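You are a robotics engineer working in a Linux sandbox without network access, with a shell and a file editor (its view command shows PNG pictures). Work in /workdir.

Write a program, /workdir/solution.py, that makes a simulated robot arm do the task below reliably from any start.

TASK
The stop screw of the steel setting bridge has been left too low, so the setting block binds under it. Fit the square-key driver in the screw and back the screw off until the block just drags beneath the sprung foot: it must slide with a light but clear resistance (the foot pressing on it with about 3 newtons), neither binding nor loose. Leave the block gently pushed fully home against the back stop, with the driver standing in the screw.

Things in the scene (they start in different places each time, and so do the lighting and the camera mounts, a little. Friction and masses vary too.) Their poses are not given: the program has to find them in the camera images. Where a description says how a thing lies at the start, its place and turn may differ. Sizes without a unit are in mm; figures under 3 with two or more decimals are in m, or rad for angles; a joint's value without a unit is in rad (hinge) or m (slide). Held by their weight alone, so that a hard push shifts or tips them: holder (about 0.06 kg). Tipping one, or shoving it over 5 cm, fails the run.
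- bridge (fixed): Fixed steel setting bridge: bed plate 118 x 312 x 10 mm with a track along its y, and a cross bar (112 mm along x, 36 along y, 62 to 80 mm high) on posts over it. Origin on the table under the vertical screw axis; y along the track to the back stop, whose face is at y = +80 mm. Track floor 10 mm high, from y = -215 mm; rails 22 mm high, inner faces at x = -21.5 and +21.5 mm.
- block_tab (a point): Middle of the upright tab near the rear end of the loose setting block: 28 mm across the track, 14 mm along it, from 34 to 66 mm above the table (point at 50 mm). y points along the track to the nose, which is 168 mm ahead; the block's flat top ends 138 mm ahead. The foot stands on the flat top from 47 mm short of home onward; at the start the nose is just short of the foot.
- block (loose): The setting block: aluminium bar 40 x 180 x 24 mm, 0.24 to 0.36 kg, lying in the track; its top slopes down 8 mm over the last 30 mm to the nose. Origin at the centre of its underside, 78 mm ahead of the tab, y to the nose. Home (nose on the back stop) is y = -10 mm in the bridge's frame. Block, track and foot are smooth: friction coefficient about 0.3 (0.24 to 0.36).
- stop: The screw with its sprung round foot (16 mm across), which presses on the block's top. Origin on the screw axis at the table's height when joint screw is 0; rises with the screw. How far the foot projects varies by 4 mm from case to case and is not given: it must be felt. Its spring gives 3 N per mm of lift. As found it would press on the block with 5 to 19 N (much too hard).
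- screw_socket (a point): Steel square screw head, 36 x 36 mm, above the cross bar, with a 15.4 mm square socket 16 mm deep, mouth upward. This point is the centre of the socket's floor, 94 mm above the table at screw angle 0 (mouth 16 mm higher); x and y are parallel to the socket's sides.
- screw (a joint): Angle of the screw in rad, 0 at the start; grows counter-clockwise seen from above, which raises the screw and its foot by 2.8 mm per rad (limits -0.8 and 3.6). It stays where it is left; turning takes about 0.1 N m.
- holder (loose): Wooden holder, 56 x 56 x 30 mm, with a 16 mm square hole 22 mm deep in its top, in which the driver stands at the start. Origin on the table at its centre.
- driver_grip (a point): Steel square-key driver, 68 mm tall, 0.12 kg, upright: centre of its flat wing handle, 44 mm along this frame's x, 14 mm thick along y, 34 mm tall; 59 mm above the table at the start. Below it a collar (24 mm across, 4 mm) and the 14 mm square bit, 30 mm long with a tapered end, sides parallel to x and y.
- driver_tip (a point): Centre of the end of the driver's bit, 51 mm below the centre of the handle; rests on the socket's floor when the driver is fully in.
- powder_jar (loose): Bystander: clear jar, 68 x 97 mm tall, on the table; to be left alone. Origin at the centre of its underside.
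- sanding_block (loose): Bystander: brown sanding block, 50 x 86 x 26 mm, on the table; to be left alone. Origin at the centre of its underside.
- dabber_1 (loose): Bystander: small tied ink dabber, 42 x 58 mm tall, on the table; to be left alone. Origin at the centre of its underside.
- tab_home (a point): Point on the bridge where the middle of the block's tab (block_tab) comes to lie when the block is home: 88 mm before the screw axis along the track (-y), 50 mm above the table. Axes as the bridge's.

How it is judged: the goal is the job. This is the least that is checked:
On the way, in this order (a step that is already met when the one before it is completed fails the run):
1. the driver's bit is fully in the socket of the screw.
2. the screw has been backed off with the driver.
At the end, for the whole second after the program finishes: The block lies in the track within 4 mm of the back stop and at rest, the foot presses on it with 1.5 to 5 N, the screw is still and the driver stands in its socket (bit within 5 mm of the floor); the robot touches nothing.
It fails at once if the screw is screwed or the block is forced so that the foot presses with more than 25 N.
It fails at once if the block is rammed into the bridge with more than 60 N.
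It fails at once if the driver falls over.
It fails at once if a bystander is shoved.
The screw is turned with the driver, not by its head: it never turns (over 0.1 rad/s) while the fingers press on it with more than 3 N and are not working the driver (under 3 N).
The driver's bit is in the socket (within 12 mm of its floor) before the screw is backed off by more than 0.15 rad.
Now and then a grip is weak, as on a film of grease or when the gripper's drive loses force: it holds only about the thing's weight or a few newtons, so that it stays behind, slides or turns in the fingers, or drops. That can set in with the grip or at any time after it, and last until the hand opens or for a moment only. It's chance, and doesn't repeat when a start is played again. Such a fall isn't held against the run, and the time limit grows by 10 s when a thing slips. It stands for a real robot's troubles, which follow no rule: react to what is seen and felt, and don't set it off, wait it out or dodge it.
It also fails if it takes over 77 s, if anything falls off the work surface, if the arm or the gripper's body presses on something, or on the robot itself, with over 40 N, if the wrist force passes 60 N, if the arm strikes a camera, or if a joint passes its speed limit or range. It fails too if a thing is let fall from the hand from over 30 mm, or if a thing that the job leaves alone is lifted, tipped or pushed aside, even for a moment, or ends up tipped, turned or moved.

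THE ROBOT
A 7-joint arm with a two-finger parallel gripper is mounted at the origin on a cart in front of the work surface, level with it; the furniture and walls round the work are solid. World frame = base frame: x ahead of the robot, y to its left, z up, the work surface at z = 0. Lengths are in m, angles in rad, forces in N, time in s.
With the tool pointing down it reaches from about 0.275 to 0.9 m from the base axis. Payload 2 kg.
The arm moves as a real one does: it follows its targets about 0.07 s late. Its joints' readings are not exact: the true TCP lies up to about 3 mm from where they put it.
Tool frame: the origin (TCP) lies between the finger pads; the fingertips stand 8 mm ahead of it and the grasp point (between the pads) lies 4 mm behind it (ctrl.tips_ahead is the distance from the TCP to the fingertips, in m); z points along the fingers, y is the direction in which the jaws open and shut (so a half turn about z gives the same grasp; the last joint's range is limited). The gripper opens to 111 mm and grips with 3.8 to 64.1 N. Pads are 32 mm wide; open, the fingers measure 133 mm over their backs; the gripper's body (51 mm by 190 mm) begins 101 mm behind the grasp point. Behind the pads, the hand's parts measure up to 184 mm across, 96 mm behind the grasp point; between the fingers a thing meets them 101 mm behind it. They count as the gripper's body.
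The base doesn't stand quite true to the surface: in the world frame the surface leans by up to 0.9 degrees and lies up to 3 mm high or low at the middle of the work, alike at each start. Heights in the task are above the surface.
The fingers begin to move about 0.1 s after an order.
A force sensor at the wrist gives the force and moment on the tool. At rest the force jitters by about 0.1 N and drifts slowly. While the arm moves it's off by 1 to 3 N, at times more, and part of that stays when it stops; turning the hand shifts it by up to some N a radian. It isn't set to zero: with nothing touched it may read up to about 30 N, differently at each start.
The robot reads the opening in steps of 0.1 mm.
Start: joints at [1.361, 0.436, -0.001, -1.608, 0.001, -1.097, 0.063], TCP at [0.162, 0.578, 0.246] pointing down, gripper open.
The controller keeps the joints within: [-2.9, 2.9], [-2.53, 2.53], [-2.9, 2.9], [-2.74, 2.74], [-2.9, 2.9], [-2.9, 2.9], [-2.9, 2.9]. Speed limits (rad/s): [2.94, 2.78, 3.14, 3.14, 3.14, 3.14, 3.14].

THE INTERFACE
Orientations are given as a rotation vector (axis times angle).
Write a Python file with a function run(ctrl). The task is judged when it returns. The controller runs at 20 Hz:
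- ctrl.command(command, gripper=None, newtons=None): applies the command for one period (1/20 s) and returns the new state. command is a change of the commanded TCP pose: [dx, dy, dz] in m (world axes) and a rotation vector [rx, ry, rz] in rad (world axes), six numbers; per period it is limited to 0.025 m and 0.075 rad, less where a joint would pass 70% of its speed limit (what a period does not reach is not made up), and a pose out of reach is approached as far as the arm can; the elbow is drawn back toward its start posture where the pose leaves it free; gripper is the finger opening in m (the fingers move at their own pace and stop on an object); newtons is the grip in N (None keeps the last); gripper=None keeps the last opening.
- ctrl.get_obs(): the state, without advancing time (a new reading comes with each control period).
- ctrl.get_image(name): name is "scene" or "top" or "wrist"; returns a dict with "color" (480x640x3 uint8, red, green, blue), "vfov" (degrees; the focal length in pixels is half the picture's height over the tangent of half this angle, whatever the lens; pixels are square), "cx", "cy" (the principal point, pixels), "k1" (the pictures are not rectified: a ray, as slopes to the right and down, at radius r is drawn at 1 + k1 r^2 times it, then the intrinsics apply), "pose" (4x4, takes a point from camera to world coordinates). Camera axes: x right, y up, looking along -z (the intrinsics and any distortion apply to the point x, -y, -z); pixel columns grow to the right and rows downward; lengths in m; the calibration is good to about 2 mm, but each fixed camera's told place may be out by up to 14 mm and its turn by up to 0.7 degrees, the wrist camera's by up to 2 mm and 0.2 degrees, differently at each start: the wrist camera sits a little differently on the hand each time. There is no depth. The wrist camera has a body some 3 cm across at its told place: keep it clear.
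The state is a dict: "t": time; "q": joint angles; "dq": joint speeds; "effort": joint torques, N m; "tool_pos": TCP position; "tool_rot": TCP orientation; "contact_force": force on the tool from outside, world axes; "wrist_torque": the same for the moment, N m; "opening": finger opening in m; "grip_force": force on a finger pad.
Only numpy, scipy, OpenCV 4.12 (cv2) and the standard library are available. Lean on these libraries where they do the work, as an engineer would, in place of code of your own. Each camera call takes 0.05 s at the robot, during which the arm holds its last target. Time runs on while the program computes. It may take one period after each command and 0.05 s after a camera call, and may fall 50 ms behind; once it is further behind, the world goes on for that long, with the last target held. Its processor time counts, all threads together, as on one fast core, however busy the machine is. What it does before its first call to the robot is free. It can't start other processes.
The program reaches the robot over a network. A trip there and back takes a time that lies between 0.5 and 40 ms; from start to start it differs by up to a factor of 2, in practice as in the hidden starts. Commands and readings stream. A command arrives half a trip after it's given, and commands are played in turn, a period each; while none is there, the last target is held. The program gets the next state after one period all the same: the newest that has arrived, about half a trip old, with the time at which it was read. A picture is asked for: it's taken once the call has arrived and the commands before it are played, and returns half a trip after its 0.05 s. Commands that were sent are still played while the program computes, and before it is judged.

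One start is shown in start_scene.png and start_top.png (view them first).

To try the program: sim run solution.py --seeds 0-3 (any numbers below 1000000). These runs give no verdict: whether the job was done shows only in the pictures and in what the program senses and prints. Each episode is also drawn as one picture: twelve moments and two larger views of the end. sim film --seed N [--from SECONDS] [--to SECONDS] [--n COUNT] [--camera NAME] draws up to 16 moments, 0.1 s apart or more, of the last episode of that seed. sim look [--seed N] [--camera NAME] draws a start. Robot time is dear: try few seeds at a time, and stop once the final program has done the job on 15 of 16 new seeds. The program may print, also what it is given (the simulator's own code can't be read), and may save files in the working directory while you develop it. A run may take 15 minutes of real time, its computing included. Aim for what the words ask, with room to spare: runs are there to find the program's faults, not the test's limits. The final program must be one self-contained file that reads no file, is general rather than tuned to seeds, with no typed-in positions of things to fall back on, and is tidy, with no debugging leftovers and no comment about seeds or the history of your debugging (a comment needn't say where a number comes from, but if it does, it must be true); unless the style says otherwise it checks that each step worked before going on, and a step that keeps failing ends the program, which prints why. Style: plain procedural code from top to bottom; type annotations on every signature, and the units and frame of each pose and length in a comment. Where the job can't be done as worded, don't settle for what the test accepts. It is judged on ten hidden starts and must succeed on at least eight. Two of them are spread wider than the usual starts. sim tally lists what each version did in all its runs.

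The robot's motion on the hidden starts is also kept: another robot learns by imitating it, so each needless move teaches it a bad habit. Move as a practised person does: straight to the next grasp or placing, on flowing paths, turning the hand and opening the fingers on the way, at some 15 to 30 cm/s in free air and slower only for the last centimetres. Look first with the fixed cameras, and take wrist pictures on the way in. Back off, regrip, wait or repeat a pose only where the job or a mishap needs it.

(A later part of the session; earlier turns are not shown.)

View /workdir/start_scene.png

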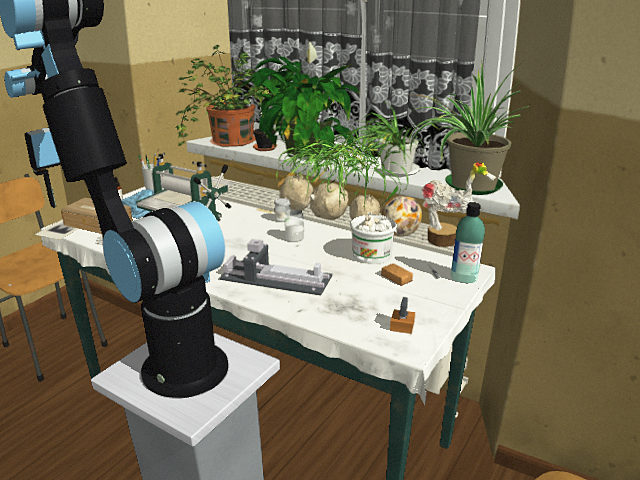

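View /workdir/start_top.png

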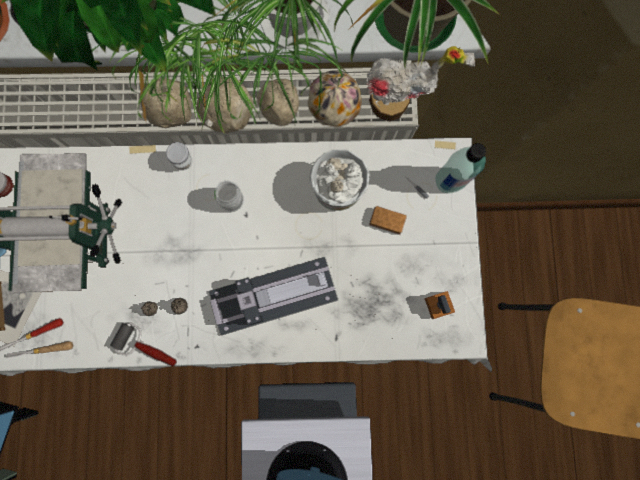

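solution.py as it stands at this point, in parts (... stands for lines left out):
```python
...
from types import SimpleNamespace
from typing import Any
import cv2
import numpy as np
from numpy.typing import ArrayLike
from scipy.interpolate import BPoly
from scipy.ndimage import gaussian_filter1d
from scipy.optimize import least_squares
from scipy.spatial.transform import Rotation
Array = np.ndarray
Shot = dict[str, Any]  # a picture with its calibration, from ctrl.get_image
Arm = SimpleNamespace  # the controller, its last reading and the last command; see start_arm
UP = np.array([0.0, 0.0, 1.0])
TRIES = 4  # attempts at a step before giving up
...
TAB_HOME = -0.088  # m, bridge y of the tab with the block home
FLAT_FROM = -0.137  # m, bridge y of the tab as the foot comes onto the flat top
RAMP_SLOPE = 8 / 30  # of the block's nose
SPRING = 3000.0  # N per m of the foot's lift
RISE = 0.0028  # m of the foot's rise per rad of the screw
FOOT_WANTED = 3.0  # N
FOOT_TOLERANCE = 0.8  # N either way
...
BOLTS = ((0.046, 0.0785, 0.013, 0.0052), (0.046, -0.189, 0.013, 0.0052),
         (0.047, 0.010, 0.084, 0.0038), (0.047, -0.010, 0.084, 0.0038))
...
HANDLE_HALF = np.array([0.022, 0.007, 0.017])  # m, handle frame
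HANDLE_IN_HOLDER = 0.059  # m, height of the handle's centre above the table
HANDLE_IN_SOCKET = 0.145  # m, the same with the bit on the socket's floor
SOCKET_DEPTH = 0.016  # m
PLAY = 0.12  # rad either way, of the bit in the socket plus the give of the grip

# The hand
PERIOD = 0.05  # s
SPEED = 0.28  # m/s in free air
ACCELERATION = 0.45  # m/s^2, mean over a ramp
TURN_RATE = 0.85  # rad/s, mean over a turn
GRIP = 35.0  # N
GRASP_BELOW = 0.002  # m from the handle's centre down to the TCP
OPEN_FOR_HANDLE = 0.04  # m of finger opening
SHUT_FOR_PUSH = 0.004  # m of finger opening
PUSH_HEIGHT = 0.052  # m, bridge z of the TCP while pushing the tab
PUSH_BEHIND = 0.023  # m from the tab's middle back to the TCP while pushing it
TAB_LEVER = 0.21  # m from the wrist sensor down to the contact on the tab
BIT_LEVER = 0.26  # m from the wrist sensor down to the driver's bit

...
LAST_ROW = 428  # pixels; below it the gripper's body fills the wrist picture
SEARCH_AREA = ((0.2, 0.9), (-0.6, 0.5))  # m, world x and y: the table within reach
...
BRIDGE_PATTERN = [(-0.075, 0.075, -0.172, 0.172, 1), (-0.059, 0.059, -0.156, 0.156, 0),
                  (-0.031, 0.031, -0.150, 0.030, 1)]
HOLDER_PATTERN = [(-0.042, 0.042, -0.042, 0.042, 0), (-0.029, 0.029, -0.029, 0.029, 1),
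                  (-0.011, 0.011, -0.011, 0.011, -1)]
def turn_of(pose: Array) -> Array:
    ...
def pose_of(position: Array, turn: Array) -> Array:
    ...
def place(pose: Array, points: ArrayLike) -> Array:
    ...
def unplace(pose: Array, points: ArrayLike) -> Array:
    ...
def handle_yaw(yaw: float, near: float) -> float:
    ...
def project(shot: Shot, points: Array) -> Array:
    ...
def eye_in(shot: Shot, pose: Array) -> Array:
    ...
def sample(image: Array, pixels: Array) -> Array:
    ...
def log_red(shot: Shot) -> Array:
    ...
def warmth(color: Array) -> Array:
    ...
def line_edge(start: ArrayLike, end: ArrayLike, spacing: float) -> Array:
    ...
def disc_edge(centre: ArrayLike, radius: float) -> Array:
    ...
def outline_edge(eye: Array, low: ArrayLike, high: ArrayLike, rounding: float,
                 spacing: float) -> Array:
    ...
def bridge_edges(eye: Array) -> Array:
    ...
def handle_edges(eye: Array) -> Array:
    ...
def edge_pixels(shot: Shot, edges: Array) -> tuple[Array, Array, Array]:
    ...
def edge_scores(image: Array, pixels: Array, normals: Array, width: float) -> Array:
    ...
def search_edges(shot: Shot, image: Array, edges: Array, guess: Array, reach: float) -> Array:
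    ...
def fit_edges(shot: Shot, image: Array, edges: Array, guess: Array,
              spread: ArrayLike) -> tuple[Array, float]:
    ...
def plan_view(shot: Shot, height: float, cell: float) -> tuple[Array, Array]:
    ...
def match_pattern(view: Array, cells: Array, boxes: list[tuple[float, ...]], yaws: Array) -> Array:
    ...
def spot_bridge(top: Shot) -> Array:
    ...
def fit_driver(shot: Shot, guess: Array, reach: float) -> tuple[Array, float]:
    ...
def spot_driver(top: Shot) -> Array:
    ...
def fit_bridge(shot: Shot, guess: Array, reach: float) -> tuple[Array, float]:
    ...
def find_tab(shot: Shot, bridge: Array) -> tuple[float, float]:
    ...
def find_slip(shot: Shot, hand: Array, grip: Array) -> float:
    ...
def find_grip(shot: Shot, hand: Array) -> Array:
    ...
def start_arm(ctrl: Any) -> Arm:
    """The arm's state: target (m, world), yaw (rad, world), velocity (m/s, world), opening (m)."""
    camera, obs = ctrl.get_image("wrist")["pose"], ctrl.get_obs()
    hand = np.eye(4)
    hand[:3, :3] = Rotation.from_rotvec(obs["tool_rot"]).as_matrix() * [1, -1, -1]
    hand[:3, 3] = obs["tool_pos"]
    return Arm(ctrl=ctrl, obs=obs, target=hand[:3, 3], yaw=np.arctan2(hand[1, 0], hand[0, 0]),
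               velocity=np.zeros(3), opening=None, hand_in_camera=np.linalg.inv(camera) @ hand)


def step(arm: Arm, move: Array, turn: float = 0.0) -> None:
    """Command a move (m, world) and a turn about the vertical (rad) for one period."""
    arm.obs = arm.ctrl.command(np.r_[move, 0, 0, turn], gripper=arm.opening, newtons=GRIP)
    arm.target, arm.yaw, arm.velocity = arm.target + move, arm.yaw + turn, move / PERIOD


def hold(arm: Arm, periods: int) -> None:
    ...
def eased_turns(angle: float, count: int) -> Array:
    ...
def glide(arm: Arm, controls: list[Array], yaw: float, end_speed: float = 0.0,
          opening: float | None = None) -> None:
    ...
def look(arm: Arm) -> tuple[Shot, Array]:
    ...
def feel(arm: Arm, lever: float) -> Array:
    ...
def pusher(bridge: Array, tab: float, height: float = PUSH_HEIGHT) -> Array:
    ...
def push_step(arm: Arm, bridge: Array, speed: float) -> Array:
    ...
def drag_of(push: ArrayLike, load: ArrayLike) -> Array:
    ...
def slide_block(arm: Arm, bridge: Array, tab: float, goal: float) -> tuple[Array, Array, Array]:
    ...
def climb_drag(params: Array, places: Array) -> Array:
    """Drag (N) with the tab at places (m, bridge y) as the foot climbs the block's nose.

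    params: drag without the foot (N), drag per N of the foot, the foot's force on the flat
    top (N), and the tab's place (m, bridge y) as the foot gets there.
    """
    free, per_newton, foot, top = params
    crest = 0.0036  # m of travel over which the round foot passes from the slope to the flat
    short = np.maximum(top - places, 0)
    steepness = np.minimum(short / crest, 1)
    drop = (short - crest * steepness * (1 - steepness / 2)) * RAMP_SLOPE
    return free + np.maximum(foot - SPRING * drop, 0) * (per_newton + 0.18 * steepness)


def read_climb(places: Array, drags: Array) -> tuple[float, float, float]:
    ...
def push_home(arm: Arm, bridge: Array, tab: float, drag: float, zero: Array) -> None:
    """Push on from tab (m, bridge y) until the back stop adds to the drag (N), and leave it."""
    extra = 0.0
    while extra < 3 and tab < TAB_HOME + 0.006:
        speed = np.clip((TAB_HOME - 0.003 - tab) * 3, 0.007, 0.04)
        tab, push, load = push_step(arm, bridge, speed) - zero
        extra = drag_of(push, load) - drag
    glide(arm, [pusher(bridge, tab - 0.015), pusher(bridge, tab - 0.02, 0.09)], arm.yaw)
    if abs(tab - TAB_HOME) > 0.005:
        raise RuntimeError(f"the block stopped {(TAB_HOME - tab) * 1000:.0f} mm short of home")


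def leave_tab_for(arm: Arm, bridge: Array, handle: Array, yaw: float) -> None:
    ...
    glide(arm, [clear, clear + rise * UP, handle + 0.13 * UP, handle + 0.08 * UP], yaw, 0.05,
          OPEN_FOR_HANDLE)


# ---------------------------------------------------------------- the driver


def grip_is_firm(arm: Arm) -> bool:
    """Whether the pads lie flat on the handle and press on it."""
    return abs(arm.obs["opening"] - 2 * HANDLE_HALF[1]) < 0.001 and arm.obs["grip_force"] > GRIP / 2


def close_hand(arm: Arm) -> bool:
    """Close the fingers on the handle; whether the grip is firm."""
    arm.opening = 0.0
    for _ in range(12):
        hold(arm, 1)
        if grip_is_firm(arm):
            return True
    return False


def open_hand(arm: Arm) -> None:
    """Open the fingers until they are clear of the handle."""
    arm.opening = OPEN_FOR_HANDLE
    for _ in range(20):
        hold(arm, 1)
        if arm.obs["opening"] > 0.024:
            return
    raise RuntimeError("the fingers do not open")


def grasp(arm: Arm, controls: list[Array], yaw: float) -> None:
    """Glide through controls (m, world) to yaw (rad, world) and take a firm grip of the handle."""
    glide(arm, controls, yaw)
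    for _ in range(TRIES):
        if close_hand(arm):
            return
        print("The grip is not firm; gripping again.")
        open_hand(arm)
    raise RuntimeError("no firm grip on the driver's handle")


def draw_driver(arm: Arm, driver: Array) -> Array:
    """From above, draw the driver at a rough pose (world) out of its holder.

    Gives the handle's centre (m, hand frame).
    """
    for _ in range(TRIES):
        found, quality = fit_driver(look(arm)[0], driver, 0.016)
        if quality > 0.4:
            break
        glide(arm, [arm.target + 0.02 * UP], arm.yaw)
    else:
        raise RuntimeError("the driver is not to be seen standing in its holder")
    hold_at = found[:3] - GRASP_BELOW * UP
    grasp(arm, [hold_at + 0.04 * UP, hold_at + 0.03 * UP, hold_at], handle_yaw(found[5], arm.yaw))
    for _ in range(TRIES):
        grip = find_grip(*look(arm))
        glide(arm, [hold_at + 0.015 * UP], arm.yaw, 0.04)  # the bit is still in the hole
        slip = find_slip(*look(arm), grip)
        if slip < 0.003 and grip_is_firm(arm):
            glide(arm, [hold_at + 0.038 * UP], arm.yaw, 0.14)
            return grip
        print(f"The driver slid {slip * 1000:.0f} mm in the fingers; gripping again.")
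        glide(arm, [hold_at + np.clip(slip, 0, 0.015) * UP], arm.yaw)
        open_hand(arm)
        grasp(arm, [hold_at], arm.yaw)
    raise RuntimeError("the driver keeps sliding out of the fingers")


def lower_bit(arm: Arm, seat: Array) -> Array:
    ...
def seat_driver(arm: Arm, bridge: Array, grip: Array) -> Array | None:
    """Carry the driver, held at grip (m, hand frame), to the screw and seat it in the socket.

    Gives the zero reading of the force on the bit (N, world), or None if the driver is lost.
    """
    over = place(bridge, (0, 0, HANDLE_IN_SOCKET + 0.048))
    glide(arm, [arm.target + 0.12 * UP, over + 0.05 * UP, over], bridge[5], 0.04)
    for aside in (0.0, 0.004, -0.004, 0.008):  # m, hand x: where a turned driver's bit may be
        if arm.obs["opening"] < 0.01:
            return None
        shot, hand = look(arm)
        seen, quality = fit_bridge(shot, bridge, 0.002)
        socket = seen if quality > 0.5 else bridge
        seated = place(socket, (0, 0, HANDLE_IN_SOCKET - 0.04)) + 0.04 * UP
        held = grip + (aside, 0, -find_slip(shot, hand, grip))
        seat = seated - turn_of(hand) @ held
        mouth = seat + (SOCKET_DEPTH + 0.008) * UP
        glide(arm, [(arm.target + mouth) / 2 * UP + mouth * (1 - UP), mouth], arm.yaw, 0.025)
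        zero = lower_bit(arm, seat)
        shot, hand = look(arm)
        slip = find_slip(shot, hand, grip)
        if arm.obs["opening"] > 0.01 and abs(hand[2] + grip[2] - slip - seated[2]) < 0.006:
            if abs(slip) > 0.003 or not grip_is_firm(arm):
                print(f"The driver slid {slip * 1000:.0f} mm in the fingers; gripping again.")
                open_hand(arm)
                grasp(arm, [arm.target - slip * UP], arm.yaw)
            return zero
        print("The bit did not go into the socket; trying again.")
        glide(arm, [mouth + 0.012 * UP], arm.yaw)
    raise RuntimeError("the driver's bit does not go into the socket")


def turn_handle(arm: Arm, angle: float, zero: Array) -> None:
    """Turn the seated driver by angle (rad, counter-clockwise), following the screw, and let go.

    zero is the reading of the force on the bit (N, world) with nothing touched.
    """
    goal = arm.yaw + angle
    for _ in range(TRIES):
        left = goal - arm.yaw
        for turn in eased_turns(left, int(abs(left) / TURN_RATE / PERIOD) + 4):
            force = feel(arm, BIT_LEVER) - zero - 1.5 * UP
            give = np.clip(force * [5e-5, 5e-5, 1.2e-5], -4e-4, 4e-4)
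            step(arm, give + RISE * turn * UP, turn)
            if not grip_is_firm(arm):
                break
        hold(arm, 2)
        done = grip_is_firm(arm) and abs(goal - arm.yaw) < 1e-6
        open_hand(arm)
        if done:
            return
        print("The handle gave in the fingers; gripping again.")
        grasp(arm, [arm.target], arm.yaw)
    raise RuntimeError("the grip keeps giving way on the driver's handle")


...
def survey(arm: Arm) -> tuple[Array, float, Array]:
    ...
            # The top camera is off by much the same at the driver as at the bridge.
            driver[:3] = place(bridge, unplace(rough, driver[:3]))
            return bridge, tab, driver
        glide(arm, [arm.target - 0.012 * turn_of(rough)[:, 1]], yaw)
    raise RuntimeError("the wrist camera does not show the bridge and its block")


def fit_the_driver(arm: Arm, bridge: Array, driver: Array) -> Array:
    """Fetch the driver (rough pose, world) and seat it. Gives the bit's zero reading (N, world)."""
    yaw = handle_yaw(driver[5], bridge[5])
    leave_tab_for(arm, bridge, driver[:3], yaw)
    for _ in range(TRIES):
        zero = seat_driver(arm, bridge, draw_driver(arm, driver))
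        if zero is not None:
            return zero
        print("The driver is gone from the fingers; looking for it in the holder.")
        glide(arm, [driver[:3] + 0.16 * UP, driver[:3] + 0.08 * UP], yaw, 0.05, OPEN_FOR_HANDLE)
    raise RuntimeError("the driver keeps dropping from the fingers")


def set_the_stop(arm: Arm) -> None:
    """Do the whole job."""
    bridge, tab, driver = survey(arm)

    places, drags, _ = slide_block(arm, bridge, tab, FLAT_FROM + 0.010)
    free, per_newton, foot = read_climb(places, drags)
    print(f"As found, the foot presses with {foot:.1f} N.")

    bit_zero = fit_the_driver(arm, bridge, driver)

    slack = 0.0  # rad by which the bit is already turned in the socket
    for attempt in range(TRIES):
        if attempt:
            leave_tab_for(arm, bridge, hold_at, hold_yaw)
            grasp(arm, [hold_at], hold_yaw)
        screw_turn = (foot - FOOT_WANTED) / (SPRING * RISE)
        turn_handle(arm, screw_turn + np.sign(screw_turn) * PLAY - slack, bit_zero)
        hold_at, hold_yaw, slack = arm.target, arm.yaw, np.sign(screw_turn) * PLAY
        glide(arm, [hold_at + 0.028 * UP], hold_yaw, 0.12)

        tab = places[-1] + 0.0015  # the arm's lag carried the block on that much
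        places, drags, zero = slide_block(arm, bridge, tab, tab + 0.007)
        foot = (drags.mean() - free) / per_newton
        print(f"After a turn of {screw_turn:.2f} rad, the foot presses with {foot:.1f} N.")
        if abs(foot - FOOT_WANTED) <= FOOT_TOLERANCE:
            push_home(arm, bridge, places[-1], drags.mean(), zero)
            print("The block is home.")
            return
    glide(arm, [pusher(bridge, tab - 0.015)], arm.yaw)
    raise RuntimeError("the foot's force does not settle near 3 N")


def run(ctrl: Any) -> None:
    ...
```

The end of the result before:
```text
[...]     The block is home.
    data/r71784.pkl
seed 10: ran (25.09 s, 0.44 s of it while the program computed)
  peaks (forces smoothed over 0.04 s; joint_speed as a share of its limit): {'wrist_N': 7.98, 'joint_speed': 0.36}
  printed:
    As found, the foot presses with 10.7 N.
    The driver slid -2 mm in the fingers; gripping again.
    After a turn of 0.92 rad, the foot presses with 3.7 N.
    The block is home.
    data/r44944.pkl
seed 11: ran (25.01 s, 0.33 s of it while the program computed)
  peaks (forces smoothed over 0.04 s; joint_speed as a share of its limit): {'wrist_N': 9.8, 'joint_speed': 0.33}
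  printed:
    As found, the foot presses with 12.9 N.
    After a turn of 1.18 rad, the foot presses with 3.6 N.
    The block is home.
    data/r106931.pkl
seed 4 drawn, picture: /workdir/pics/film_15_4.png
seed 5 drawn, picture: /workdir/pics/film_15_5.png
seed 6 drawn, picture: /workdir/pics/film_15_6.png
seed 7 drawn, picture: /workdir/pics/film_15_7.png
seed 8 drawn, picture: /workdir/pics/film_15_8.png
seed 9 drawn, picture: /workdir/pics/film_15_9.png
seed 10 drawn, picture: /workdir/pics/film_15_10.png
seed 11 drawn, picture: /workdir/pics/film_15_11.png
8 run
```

```bash
cd /workdir; python3 ana.py data/r{158959,32596,72933,38146,2198,71784,44944,106931}.pkl
```

View /workdir/m.png

View /workdir/pics/film_15_10.png

```text
  lag 0.118 theta 0.982 sc 0.50
data/r158959.pkl tab -0.1920 0.68 felt -0.1922 free 0.99 f1 8.01 f2 3.02 N0 11.6 N2 3.37 per 0.60 home -0.0891 peak 7.7 Fzmax 11.5
  lag -0.000 theta 0.000 sc 0.56
  lag 0.131 theta 0.714 sc 0.48
data/r32596.pkl tab -0.1920 0.77 felt -0.1936 free 0.78 f1 5.69 f2 2.65 N0 9.7 N2 3.68 per 0.51 home -0.0902 peak 7.6 Fzmax 8.5
  lag 0.118 theta 0.620 sc 0.51
data/r72933.pkl tab -0.1875 0.78 felt -0.1877 free 0.77 f1 5.07 f2 2.42 N0 8.4 N2 3.23 per 0.51 home -0.0884 peak 6.9 Fzmax 9.4
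  lag -0.004 theta 0.003 sc 0.91
  lag 0.127 theta 1.627 sc 0.94
  lag 0.140 theta 1.737 sc 0.94
data/r38146.pkl tab -0.1835 0.83 felt -0.1836 free 1.03 f1 11.42 f2 2.74 N0 17.5 N2 2.88 per 0.59 home -0.0879 peak 8.7 Fzmax 9.6
  lag 0.131 theta 1.660 sc 0.94
data/r2198.pkl tab -0.1915 0.68 felt -0.1916 free 0.88 f1 11.29 f2 3.07 N0 17.7 N2 3.71 per 0.59 home -0.0880 peak 8.0 Fzmax 8.3
  lag 0.362 theta 0.216 sc 0.23
data/r71784.pkl tab -0.1830 0.81 felt -0.1843 free 1.08 f1 5.44 f2 2.91 N0 3.1 N2 1.32 per 1.39 home -0.0889 peak 7.3 Fzmax 9.6
  lag -0.004 theta 0.004 sc 0.90
  lag 0.122 theta 0.919 sc 0.74
data/r44944.pkl tab -0.1955 0.75 felt -0.1954 free 0.77 f1 6.99 f2 2.87 N0 11.6 N2 3.92 per 0.53 home -0.0875 peak 7.1 Fzmax 3.7
  lag 0.127 theta 1.179 sc 0.97
data/r106931.pkl tab -0.1830 0.82 felt -0.1815 free 0.74 f1 8.31 f2 2.94 N0 13.9 N2 4.04 per 0.54 home -0.0869 peak 7.8 Fzmax 8.6
```

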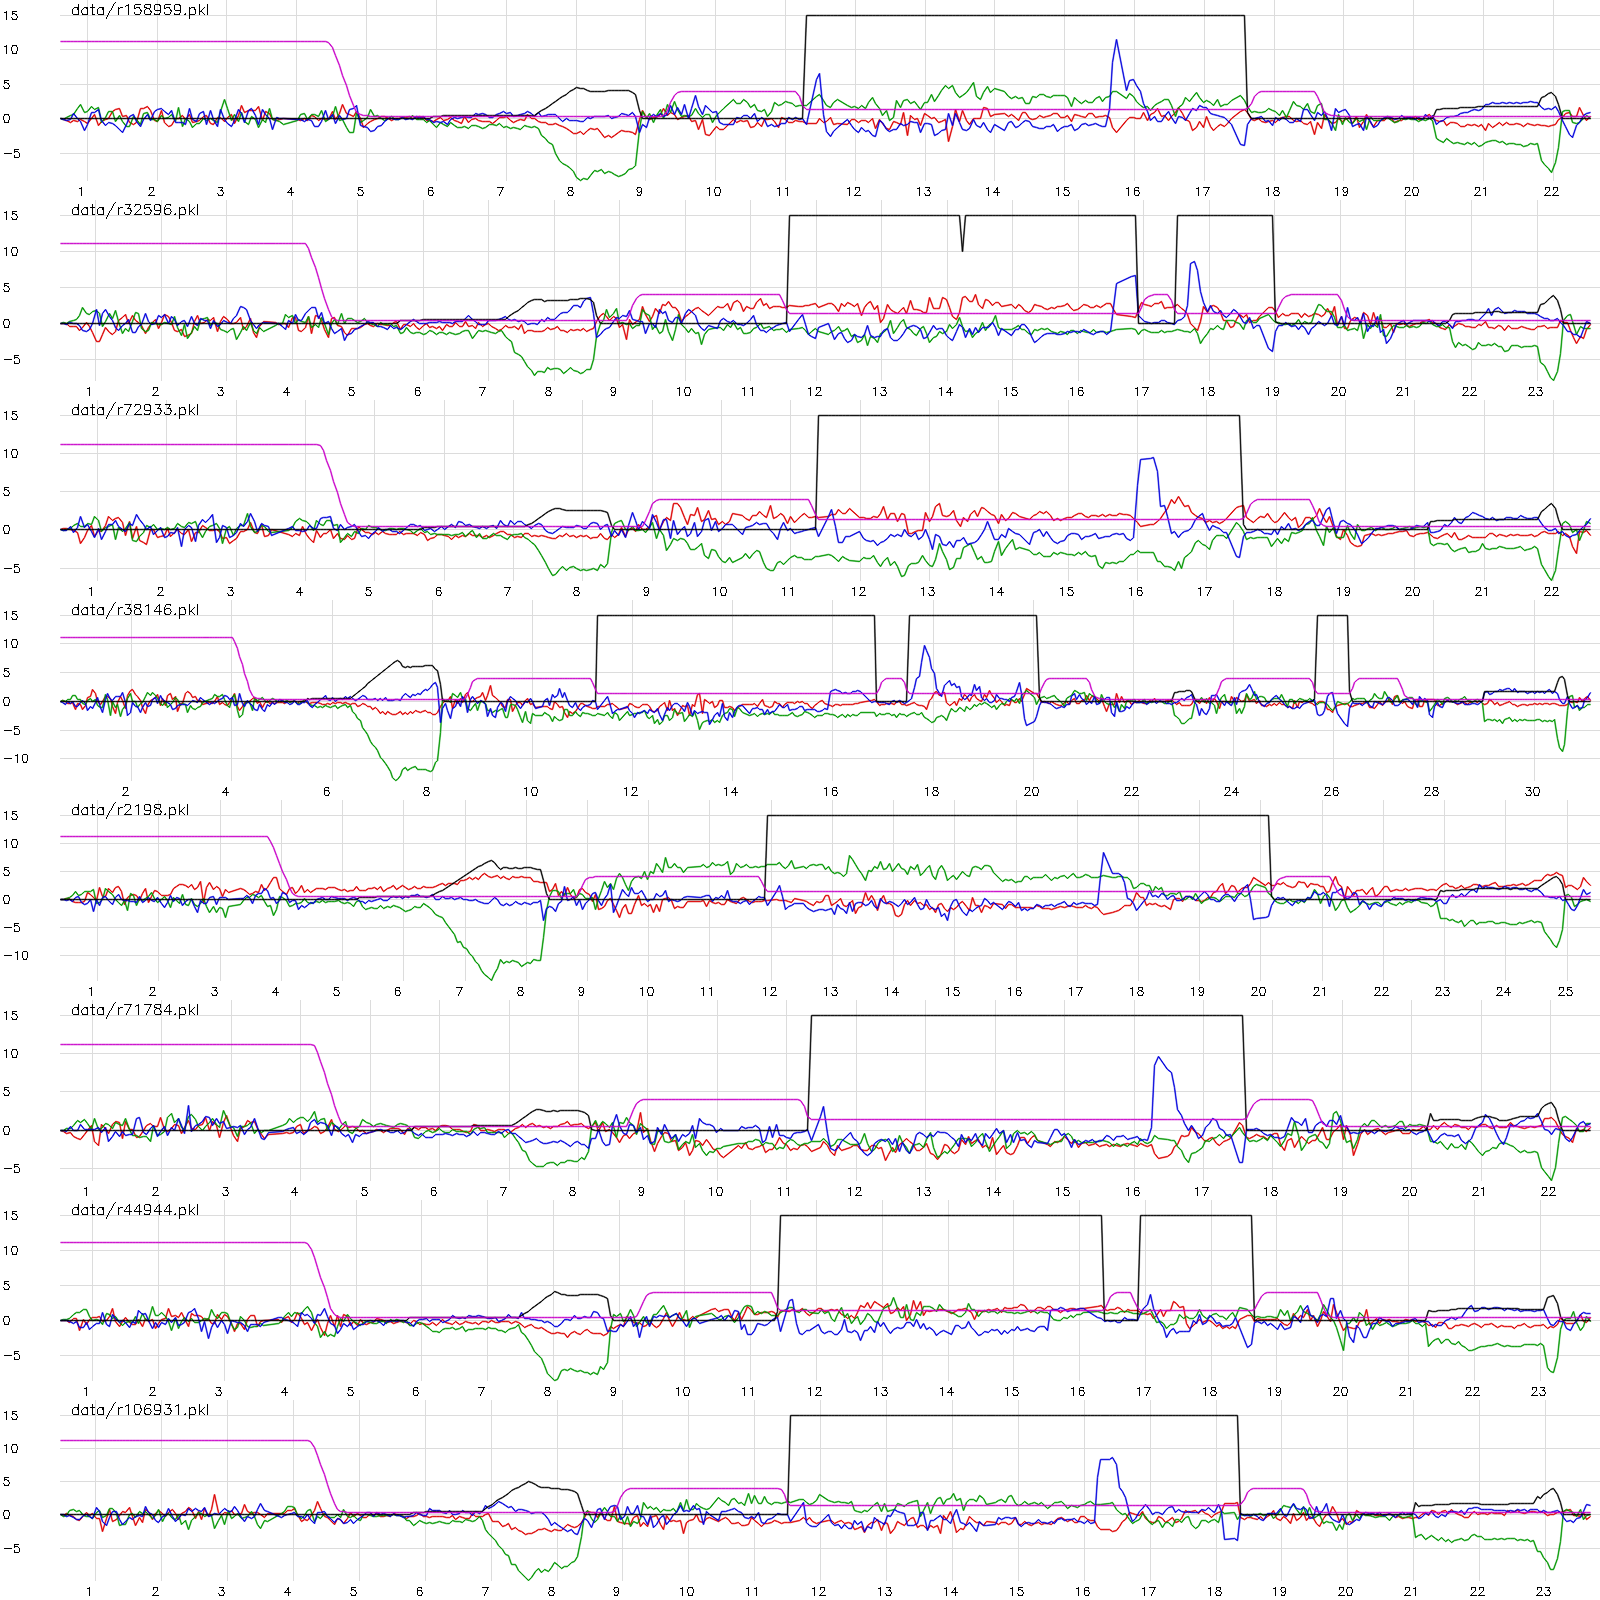

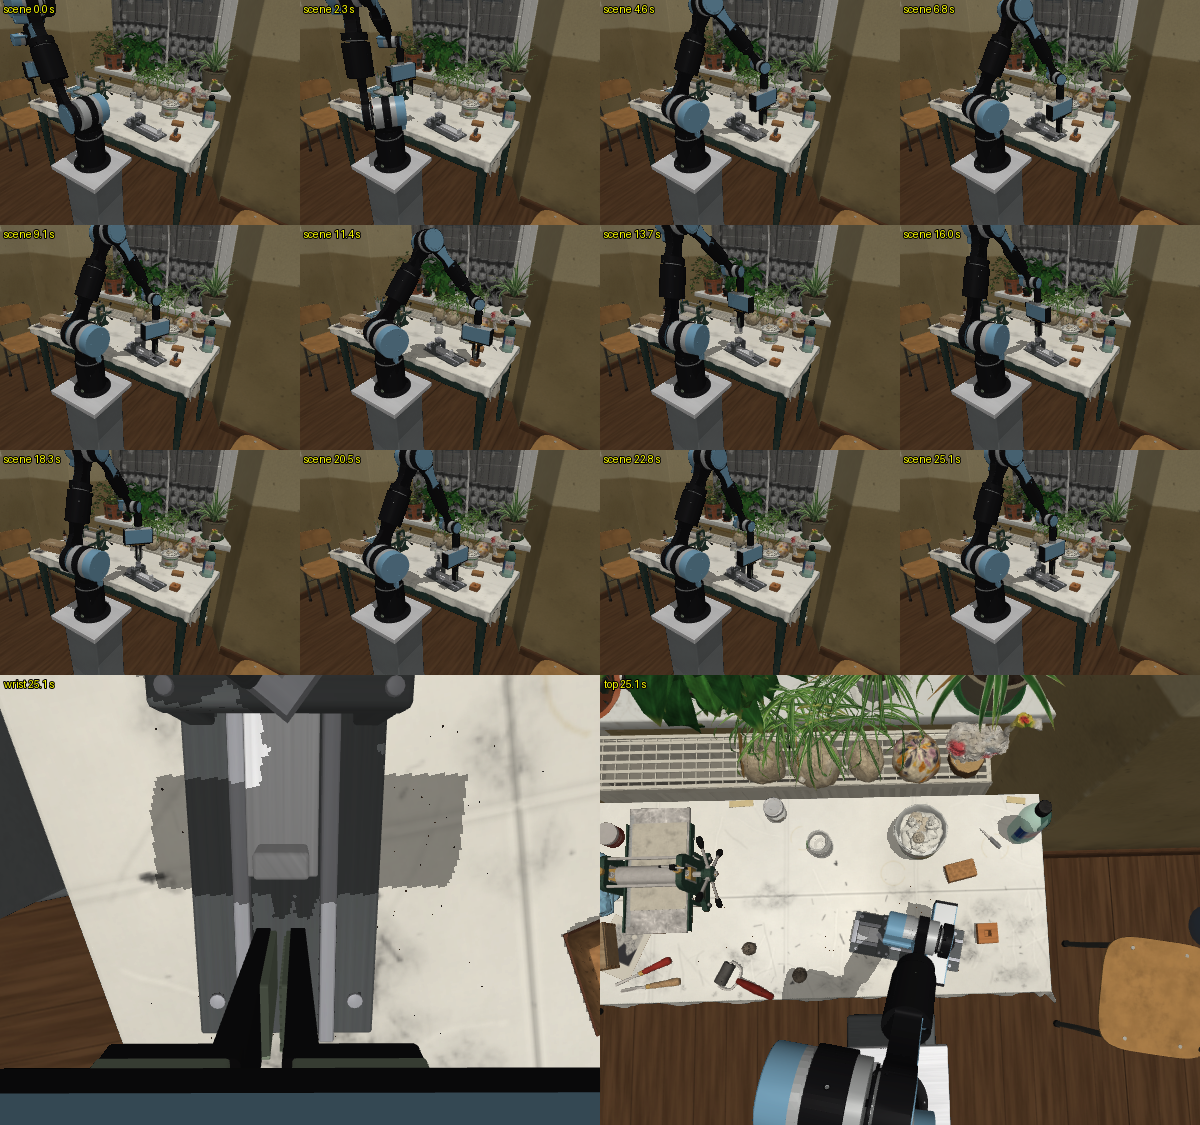

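```bash
cd /workdir; cat > t5.py <<'E'
from solution import *
import solution,pickle,lib
np.set_printoptions(precision=2,suppress=True,linewidth=150)
T={158959:11.6,32596:9.7,72933:8.4,38146:17.5,2198:17.7,44944:11.6,106931:13.9,5226:13.8,64382:7.3,71784:7.1};D=[]
for fn,N in T.items():
    log,pics=pickle.load(open('data/r%d.pkl'%fn,'rb'));g=lambda k:np.array([o[k] for o in log])
    top=[p for p in pics if p['name']=='top'][0];b,q=fit_bridge(pics[2],spot_bridge(top),.036)
    P=unplace(b,g('tool_pos'));gf=g('grip_force');k=np.flatnonzero((g('opening')<.006)&(gf>0)&(g('t')<10))
    y=P[:,1]+.023;k=k[y[k]<-.126];k=k[:np.argmax(y[k])]
    push=-np.cross(UP,g('wrist_torque'))@turn_of(b)[:,1]/.21;load=g('contact_force')[:,2];z=slice(k[0]-8,k[0]-2)
    k=k[1:];D.append((y[k],drag_of(push[k]-np.median(push[z]),gaussian_filter1d(load[k]-np.median(load[z]),3,mode='nearest'))))
    if fn in(32596,38146,44944):
        m=(g('t')>11)&(g('t')<18);print(fn,np.round(gf[m][::3],1))
        o=pics[0]['obs'];fr=np.eye(4);fr[:3,:3]=Rotation.from_rotvec(o['tool_rot']).as_matrix()*[1,-1,-1];fr[:3,3]=o['tool_pos'];X=np.linalg.inv(pics[0]['pose'])@fr
        H=lambda s:pose_of((s['pose']@X)[:3,3],(s['pose']@X)[:3,:3]);gr=find_grip(pics[4],H(pics[4]))
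        print(gr*1000,[(round(find_slip(s,H(s),gr)*1000,1),round(unplace(b,H(s)[:3])[2]*1000,1)) for s in pics[4:10]])
for crest,ex,gain in((.0036,.18,1),(.0021,.18,1),(.0021,.14,1),(.003,.14,1),(.0036,.14,1),(.0045,.18,1),(.0036,.18,1.05),(.0036,.14,1.05)):
    def cd(params,places):
        free,per,foot,top=params;short=np.maximum(top-places,0);st=np.minimum(short/crest,1)
        return free+np.maximum(foot-SPRING*(short-crest*st*(1-st/2))*RAMP_SLOPE*gain,0)*(per+ex*st)
    solution.climb_drag=cd
    R=[read_climb(*d) for d in D];e=np.array([r[2] for r in R])-list(T.values());print(crest,ex,gain,e,e.mean().round(2),e.std().round(2))
lib.plot([('%g'%N,d[0]*1000,d[1]) for d,N in zip(D,T.values())],H=150,W=1200)
E
python3 t5.py
```

View /workdir/m.png

```text
32596 [ 0.   0.   0.   0.  34.9 34.9 34.9 34.9 34.9 34.9 34.9 34.9 34.9 34.9 34.9 34.9 34.9 34.9 34.9 34.9 10.  35.  35.  35.  35.  35.  35.  35.  35.
 35.  35.  35.  35.  35.  35.  35.   0.   0.   0.   0.  35.  35.  35.  35. ]
[-0.43 -1.11  0.99] [(0.0, np.float64(56.5)), (0.0, np.float64(68.0)), (3.5, np.float64(196.6)), (3.5, np.float64(148.2)), (3.5, np.float64(148.2)), (2.5, np.float64(147.2))]
38146 [ 0.   0.  34.9 20.3 20.2 20.2 20.2 20.2 20.2 20.2 20.2 20.2 20.2 20.2 20.2 20.2 20.2 20.2 20.2 20.2 20.2 20.2 20.2 20.2 20.2 20.2 20.2 20.2 20.2
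 20.2 20.2 20.2 20.2 20.2 20.2 20.2  0.   0.   0.   0.  35.  35.  35.  35. ]
[ 0.47 -0.    1.49] [(0.0, np.float64(56.1)), (0.0, np.float64(67.6)), (0.0, np.float64(196.7)), (-4.5, np.float64(140.5)), (-4.5, np.float64(140.5)), (2.5, np.float64(151.8))]
44944 [ 0.   0.   0.  34.9 34.9 34.9 34.9 34.9 34.9 34.9 34.9 34.9 34.9 34.9 34.9 34.9 34.9 24.5 17.4 17.4 17.4 17.4 17.4 17.4 17.4 17.4 17.4 17.4 17.4
 17.4 17.4 17.4 17.4  0.   0.   0.   0.  35.  35.  35.  35.  35.  35.  35. ]
[-0.49  0.87  0.49] [(0.0, np.float64(57.9)), (0.0, np.float64(69.3)), (0.0, np.float64(197.9)), (-2.5, np.float64(142.8)), (-2.5, np.float64(142.8)), (1.5, np.float64(149.0))]
0.0036 0.18 1 [-0.38 -0.62  0.01 -0.77 -0.67 -0.9  -0.93 -0.38 -0.46 -0.29] -0.54 0.28
0.0021 0.18 1 [-0.43 -0.56 -0.28 -0.7  -0.57 -0.85 -0.93 -0.59 -0.45  0.26] -0.51 0.31
0.0021 0.14 1 [-1.01 -1.3  -0.39 -1.83 -1.66 -1.22 -1.42 -0.99 -0.64 -0.57] -1.1 0.45
0.003 0.14 1 [-0.86 -1.1  -0.36 -1.85 -1.91 -1.11 -1.25 -1.01 -0.75 -0.62] -1.08 0.47
0.0036 0.14 1 [-0.99 -1.13 -0.54 -1.99 -1.6  -1.3  -1.42 -0.86 -0.89 -0.67] -1.14 0.42
0.0045 0.18 1 [-0.31 -0.56  0.04 -1.1  -0.77 -0.75 -0.96 -0.43 -0.44 -0.39] -0.57 0.32
0.0036 0.18 1.05 [ 0.23 -0.11  0.19  0.09  0.28 -0.34 -0.3   0.34 -0.06  0.06] 0.04 0.22
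0.0036 0.14 1.05 [-0.35 -0.72 -0.02 -0.75 -0.79 -0.67 -0.65 -0.08 -0.47 -0.11] -0.46 0.29
```

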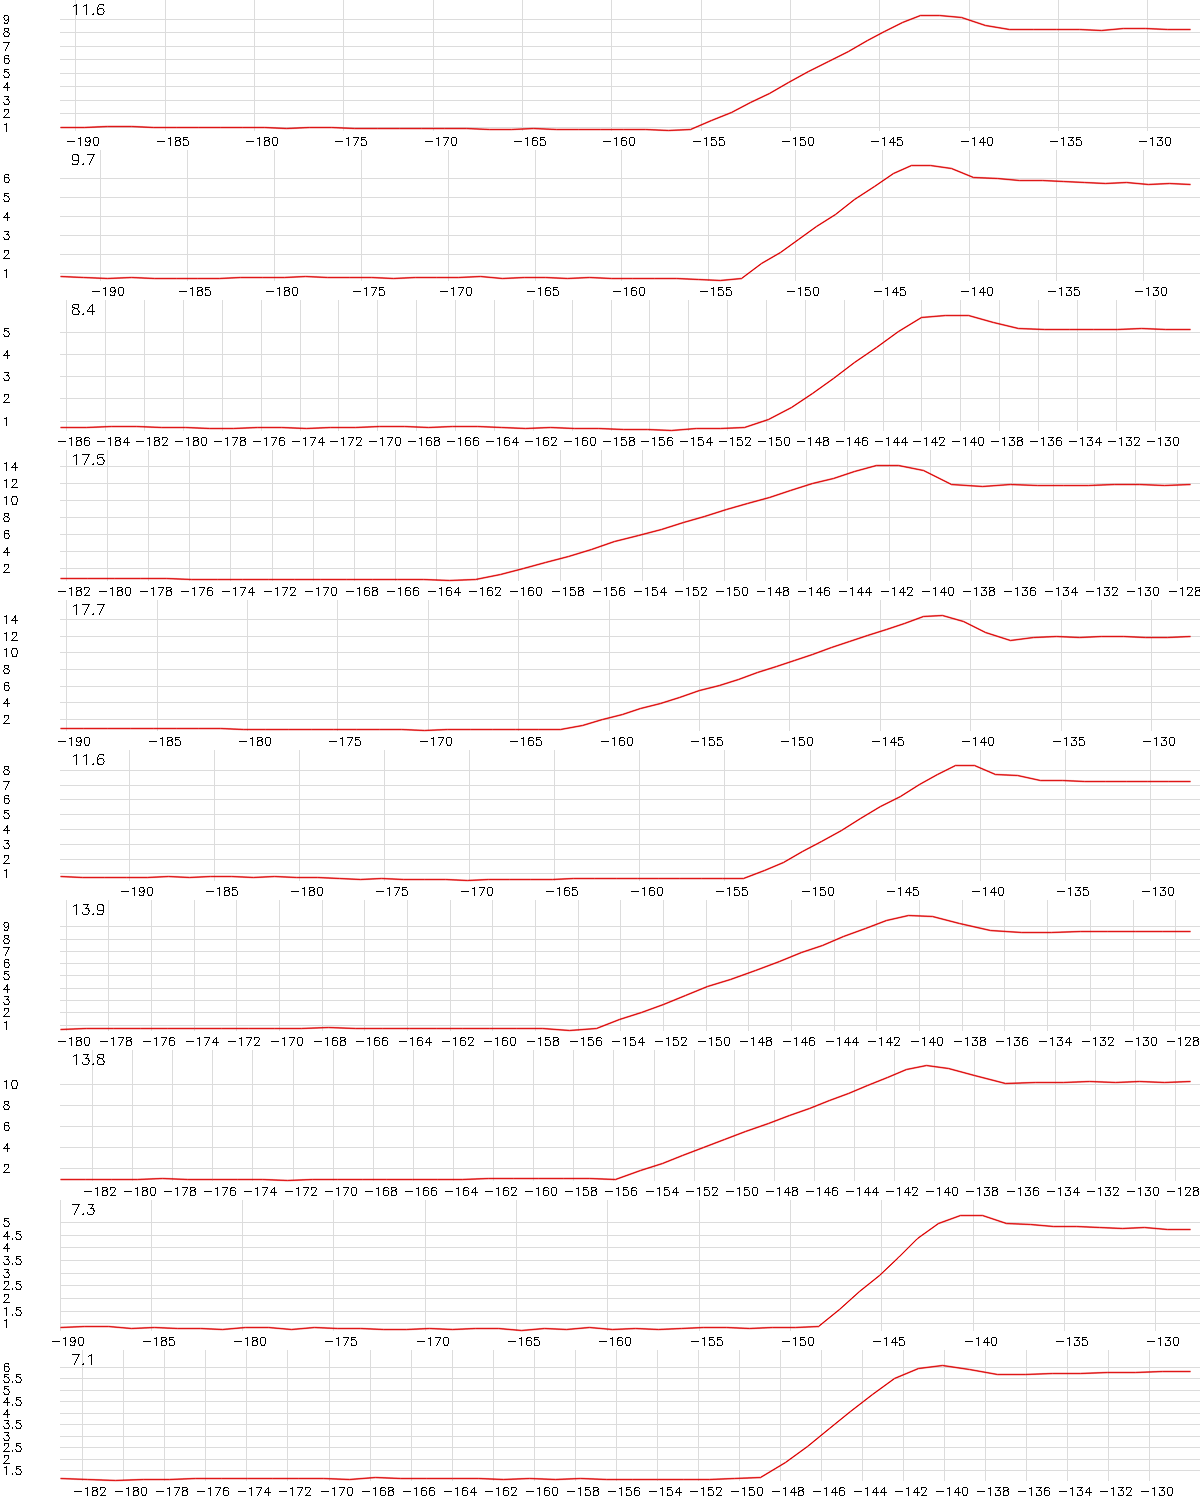

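```bash
cd /workdir; sed -i 's/for crest,ex,gain in(.*/for crest,ex,gain in((.0036,.21,1),(.0036,.22,1),(.0036,.2,1.02)):/' t5.py; python3 t5.py | tail -3
python3 - <<'E'
import pickle,glob,numpy as np
for f in glob.glob('data/r*.pkl'):
    log,_=pickle.load(open(f,'rb'));g=np.array([o['grip_force'] for o in log if abs(o['opening']-.014)<.001]);print(f,np.unique(g.round()),end='; ')
s=open('solution.py').read()
def rep(a,b):
    global s
    assert s.count(a)==1,a
    s=s.replace(a,b)
rep("per_newton + 0.18 * steepness","per_newton + wedging * steepness")
rep("    short = np.maximum(top - places, 0)\n","    wedging = 0.21  # further drag per N of the foot on the slope\n    short = np.maximum(top - places, 0)\n")
rep("GRIP = 35.0  # N\n","GRIP = 35.0  # N\nHARD_GRIP = 60.0  # N, once the grip is felt to weaken\n")
rep("velocity=np.zeros(3), opening=None, hand_in_camera=np.linalg.inv(camera) @ hand)","velocity=np.zeros(3), opening=None, newtons=GRIP, holding=False,\n               hand_in_camera=np.linalg.inv(camera) @ hand)")
rep('''    arm.obs = arm.ctrl.command(np.r_[move, 0, 0, turn], gripper=arm.opening, newtons=GRIP)
''','''    if arm.holding and not grip_is_firm(arm):
        arm.newtons = HARD_GRIP
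    arm.obs = arm.ctrl.command(np.r_[move, 0, 0, turn], gripper=arm.opening, newtons=arm.newtons)
''')
a=s.index("def grip_is_firm");b=s.index("def close_hand");s=s[:a]+s[b:]
rep("def step(arm",'''def grip_is_firm(arm: Arm) -> bool:
    """Whether the pads lie flat on the handle and press on it as ordered."""
    flat = abs(arm.obs["opening"] - 2 * HANDLE_HALF[1]) < 0.001
    return flat and arm.obs["grip_force"] > 0.9 * arm.newtons


def step(arm''')
rep('''    arm.opening = 0.0
    for _ in range(12):
        hold(arm, 1)
        if grip_is_firm(arm):
            return True
    return False
''','''    arm.opening, arm.newtons, arm.holding = 0.0, GRIP, False
    for _ in range(12):
        hold(arm, 1)
        if grip_is_firm(arm):
            arm.holding = True
            break
    return arm.holding
''')
rep("    arm.opening = OPEN_FOR_HANDLE\n","    arm.opening, arm.newtons, arm.holding = OPEN_FOR_HANDLE, GRIP, False\n")
rep('''        print(f"The driver slid {slip * 1000:.0f} mm in the fingers; gripping again.")
        glide''','''        print(f"Weak grip at the holder (slip {slip * 1000:.0f} mm); gripping again.")
        glide''')
rep('''f"The driver slid {slip * 1000:.0f} mm in the fingers; gripping again."''','''f"Weak grip at the socket (slip {slip * 1000:.0f} mm); gripping again."''')
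rep('"The handle gave in the fingers; gripping again."','"Weak grip while turning; gripping again."')
rep('"The grip is not firm; gripping again."','"Weak grip on closing; gripping again."')
rep('''looking for it in the holder.")
''','''looking for it in the holder.")
        open_hand(arm)
''')
rep("driver[:3] + 0.08 * UP], yaw, 0.05, OPEN_FOR_HANDLE)\n    raise","driver[:3] + 0.08 * UP], yaw, 0.05)\n    raise")
rep('''    extra = 0.0
    while extra < 3 and tab < TAB_HOME + 0.006:
''','''    extra, home = 0.0, False
    while not home and extra < 12 and tab < TAB_HOME + 0.006:
''')
rep('''        extra = drag_of(push, load) - drag
''','''        extra = drag_of(push, load) - drag
        home = extra > 3 and tab > TAB_HOME - 0.005
''')
rep('''    if abs(tab - TAB_HOME) > 0.005:
        raise RuntimeError(f"the block stopped {(TAB_HOME - tab) * 1000:.0f} mm short of home")
''','''    if not home:
        raise RuntimeError("the block does not meet the back stop where it should")
''')
rep('''    slack = 0.0  # rad by which the bit is already turned in the socket
''','''    hold_at, hold_yaw = arm.target, arm.yaw  # m and rad, world: the grip on the seated driver
    slack = 0.0  # rad by which the bit is already turned in the socket
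''')
rep("    bit_zero = fit_the_driver(arm, bridge, driver)\n\n","    bit_zero = fetch_driver(arm, bridge, driver)\n")
rep("def fit_the_driver","def fetch_driver")
rep("        glide(arm, [(arm.target + mouth) / 2 * UP + mouth * (1 - UP), mouth], arm.yaw, 0.025)","        glide(arm, [np.r_[mouth[:2], (arm.target[2] + mouth[2]) / 2], mouth], arm.yaw, 0.025)")
rep("        if attempt:\n","        if attempt > 0:\n")
open('solution.py','w').write(s)
E
cat > p_fault.py <<'E'

_fg=find_grip
def find_grip(shot,hand): return _fg(shot,hand)
_lb=lower_bit;_n=[0]
def lower_bit(arm,seat):
    _n[0]+=1
    if _n[0]==1:
        d=np.array([np.cos(arm.yaw),np.sin(arm.yaw),0])*(.008 if arm.ctrl.c.get_obs()['q'][0]>.2 else .0035);print('offset',d)
        step(arm,d/2);step(arm,d/2);hold(arm,8)
    return _lb(arm,seat)
_c=_P.command
def command(s,cmd,gripper=None,newtons=None):
    s.k=getattr(s,'k',0)
    if gripper==0 and s.k==0 and cmd[2]>0: s.k=1
    if s.k==1 and gripper!=0: s.k=2
    if s.k==2 and gripper==0 and cmd[5]>.03 and abs(cmd[0])+abs(cmd[1])<.001: s.k=3
    if s.k==3 and gripper!=0: s.k=4
    return _c(s,cmd,.0148 if s.k==1 else gripper,3.8 if s.k==3 else newtons)
_P.command=command
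E
cat solution.py p_log.py p_fault.py > dev.py; sim run dev.py --seeds 12-14
```

```text
0.0036 0.21 1 [-0.12 -0.3   0.   -0.69 -0.52 -0.66 -1.03 -0.33 -0.24 -0.28] -0.42 0.29
0.0036 0.22 1 [-0.12 -0.31 -0.01 -0.65 -0.51 -0.64 -1.07 -0.37 -0.24 -0.29] -0.42 0.29
0.0036 0.2 1.02 [ 0.11 -0.38  0.18 -0.39 -0.18 -0.66 -0.75 -0.05 -0.1  -0.14] -0.24 0.29
data/r32596.pkl [ 0. 10. 16. 35.]; data/r64382.pkl [ 1. 35.]; data/r44944.pkl [ 0. 17. 18. 25. 35.]; data/r72933.pkl [ 1. 35.]; data/r70221.pkl [ 6. 35.]; data/r106931.pkl [ 0. 35.]; data/r5226.pkl [ 0. 18. 21. 35.]; data/r158959.pkl [ 1. 35.]; data/r21227.pkl [ 0. 35.]; data/r2198.pkl [ 0. 35.]; data/r38146.pkl [ 0.  1.  2. 20. 21. 23. 35.]; data/r71784.pkl [ 0. 35.]; seed 12: ran (30.2 s, 0.88 s of it while the program computed)
  peaks (forces smoothed over 0.04 s; joint_speed as a share of its limit): {'wrist_N': 14.7, 'joint_speed': 0.34}
  printed:
    As found, the foot presses with 16.8 N.
    Weak grip at the holder (slip 14 mm); gripping again.
    offset [ 0.00344342 -0.00062678  0.        ]
    Weak grip while turning; gripping again.
    After a turn of 1.64 rad, the foot presses with 3.4 N.
    The block is home.
    data/r53485.pkl
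seed 13: ran (31.41 s, 0.29 s of it while the program computed)
  peaks (forces smoothed over 0.04 s; joint_speed as a share of its limit): {'wrist_N': 24.97, 'joint_speed': 0.37}
  printed:
    As found, the foot presses with 8.7 N.
    Weak grip at the holder (slip 14 mm); gripping again.
    offset [ 0.00793297 -0.00103342  0.        ]
    The bit did not go into the socket; trying again.
    Weak grip while turning; gripping again.
    After a turn of 0.68 rad, the foot presses with 3.3 N.
    The block is home.
    data/r32377.pkl
seed 14: ran (37.68 s, 0.55 s of it while the program computed)
  peaks (forces smoothed over 0.04 s; joint_speed as a share of its limit): {'wrist_N': 34.23, 'joint_speed': 0.38}
  printed:
    As found, the foot presses with 9.3 N.
    Weak grip at the holder (slip 12 mm); gripping again.
    offset [0.00779149 0.00181457 0.        ]
    The bit did not go into the socket; trying again.
    Weak grip while turning; gripping again.
    After a turn of 0.75 rad, the foot presses with 3.8 N.
    After a turn of 0.10 rad, the foot presses with 2.4 N.
    The block is home.
    data/r88193.pkl
seed 12 drawn, picture: /workdir/pics/film_18_12.png
seed 13 drawn, picture: /workdir/pics/film_18_13.png
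seed 14 drawn, picture: /workdir/pics/film_18_14.png
3 run
```

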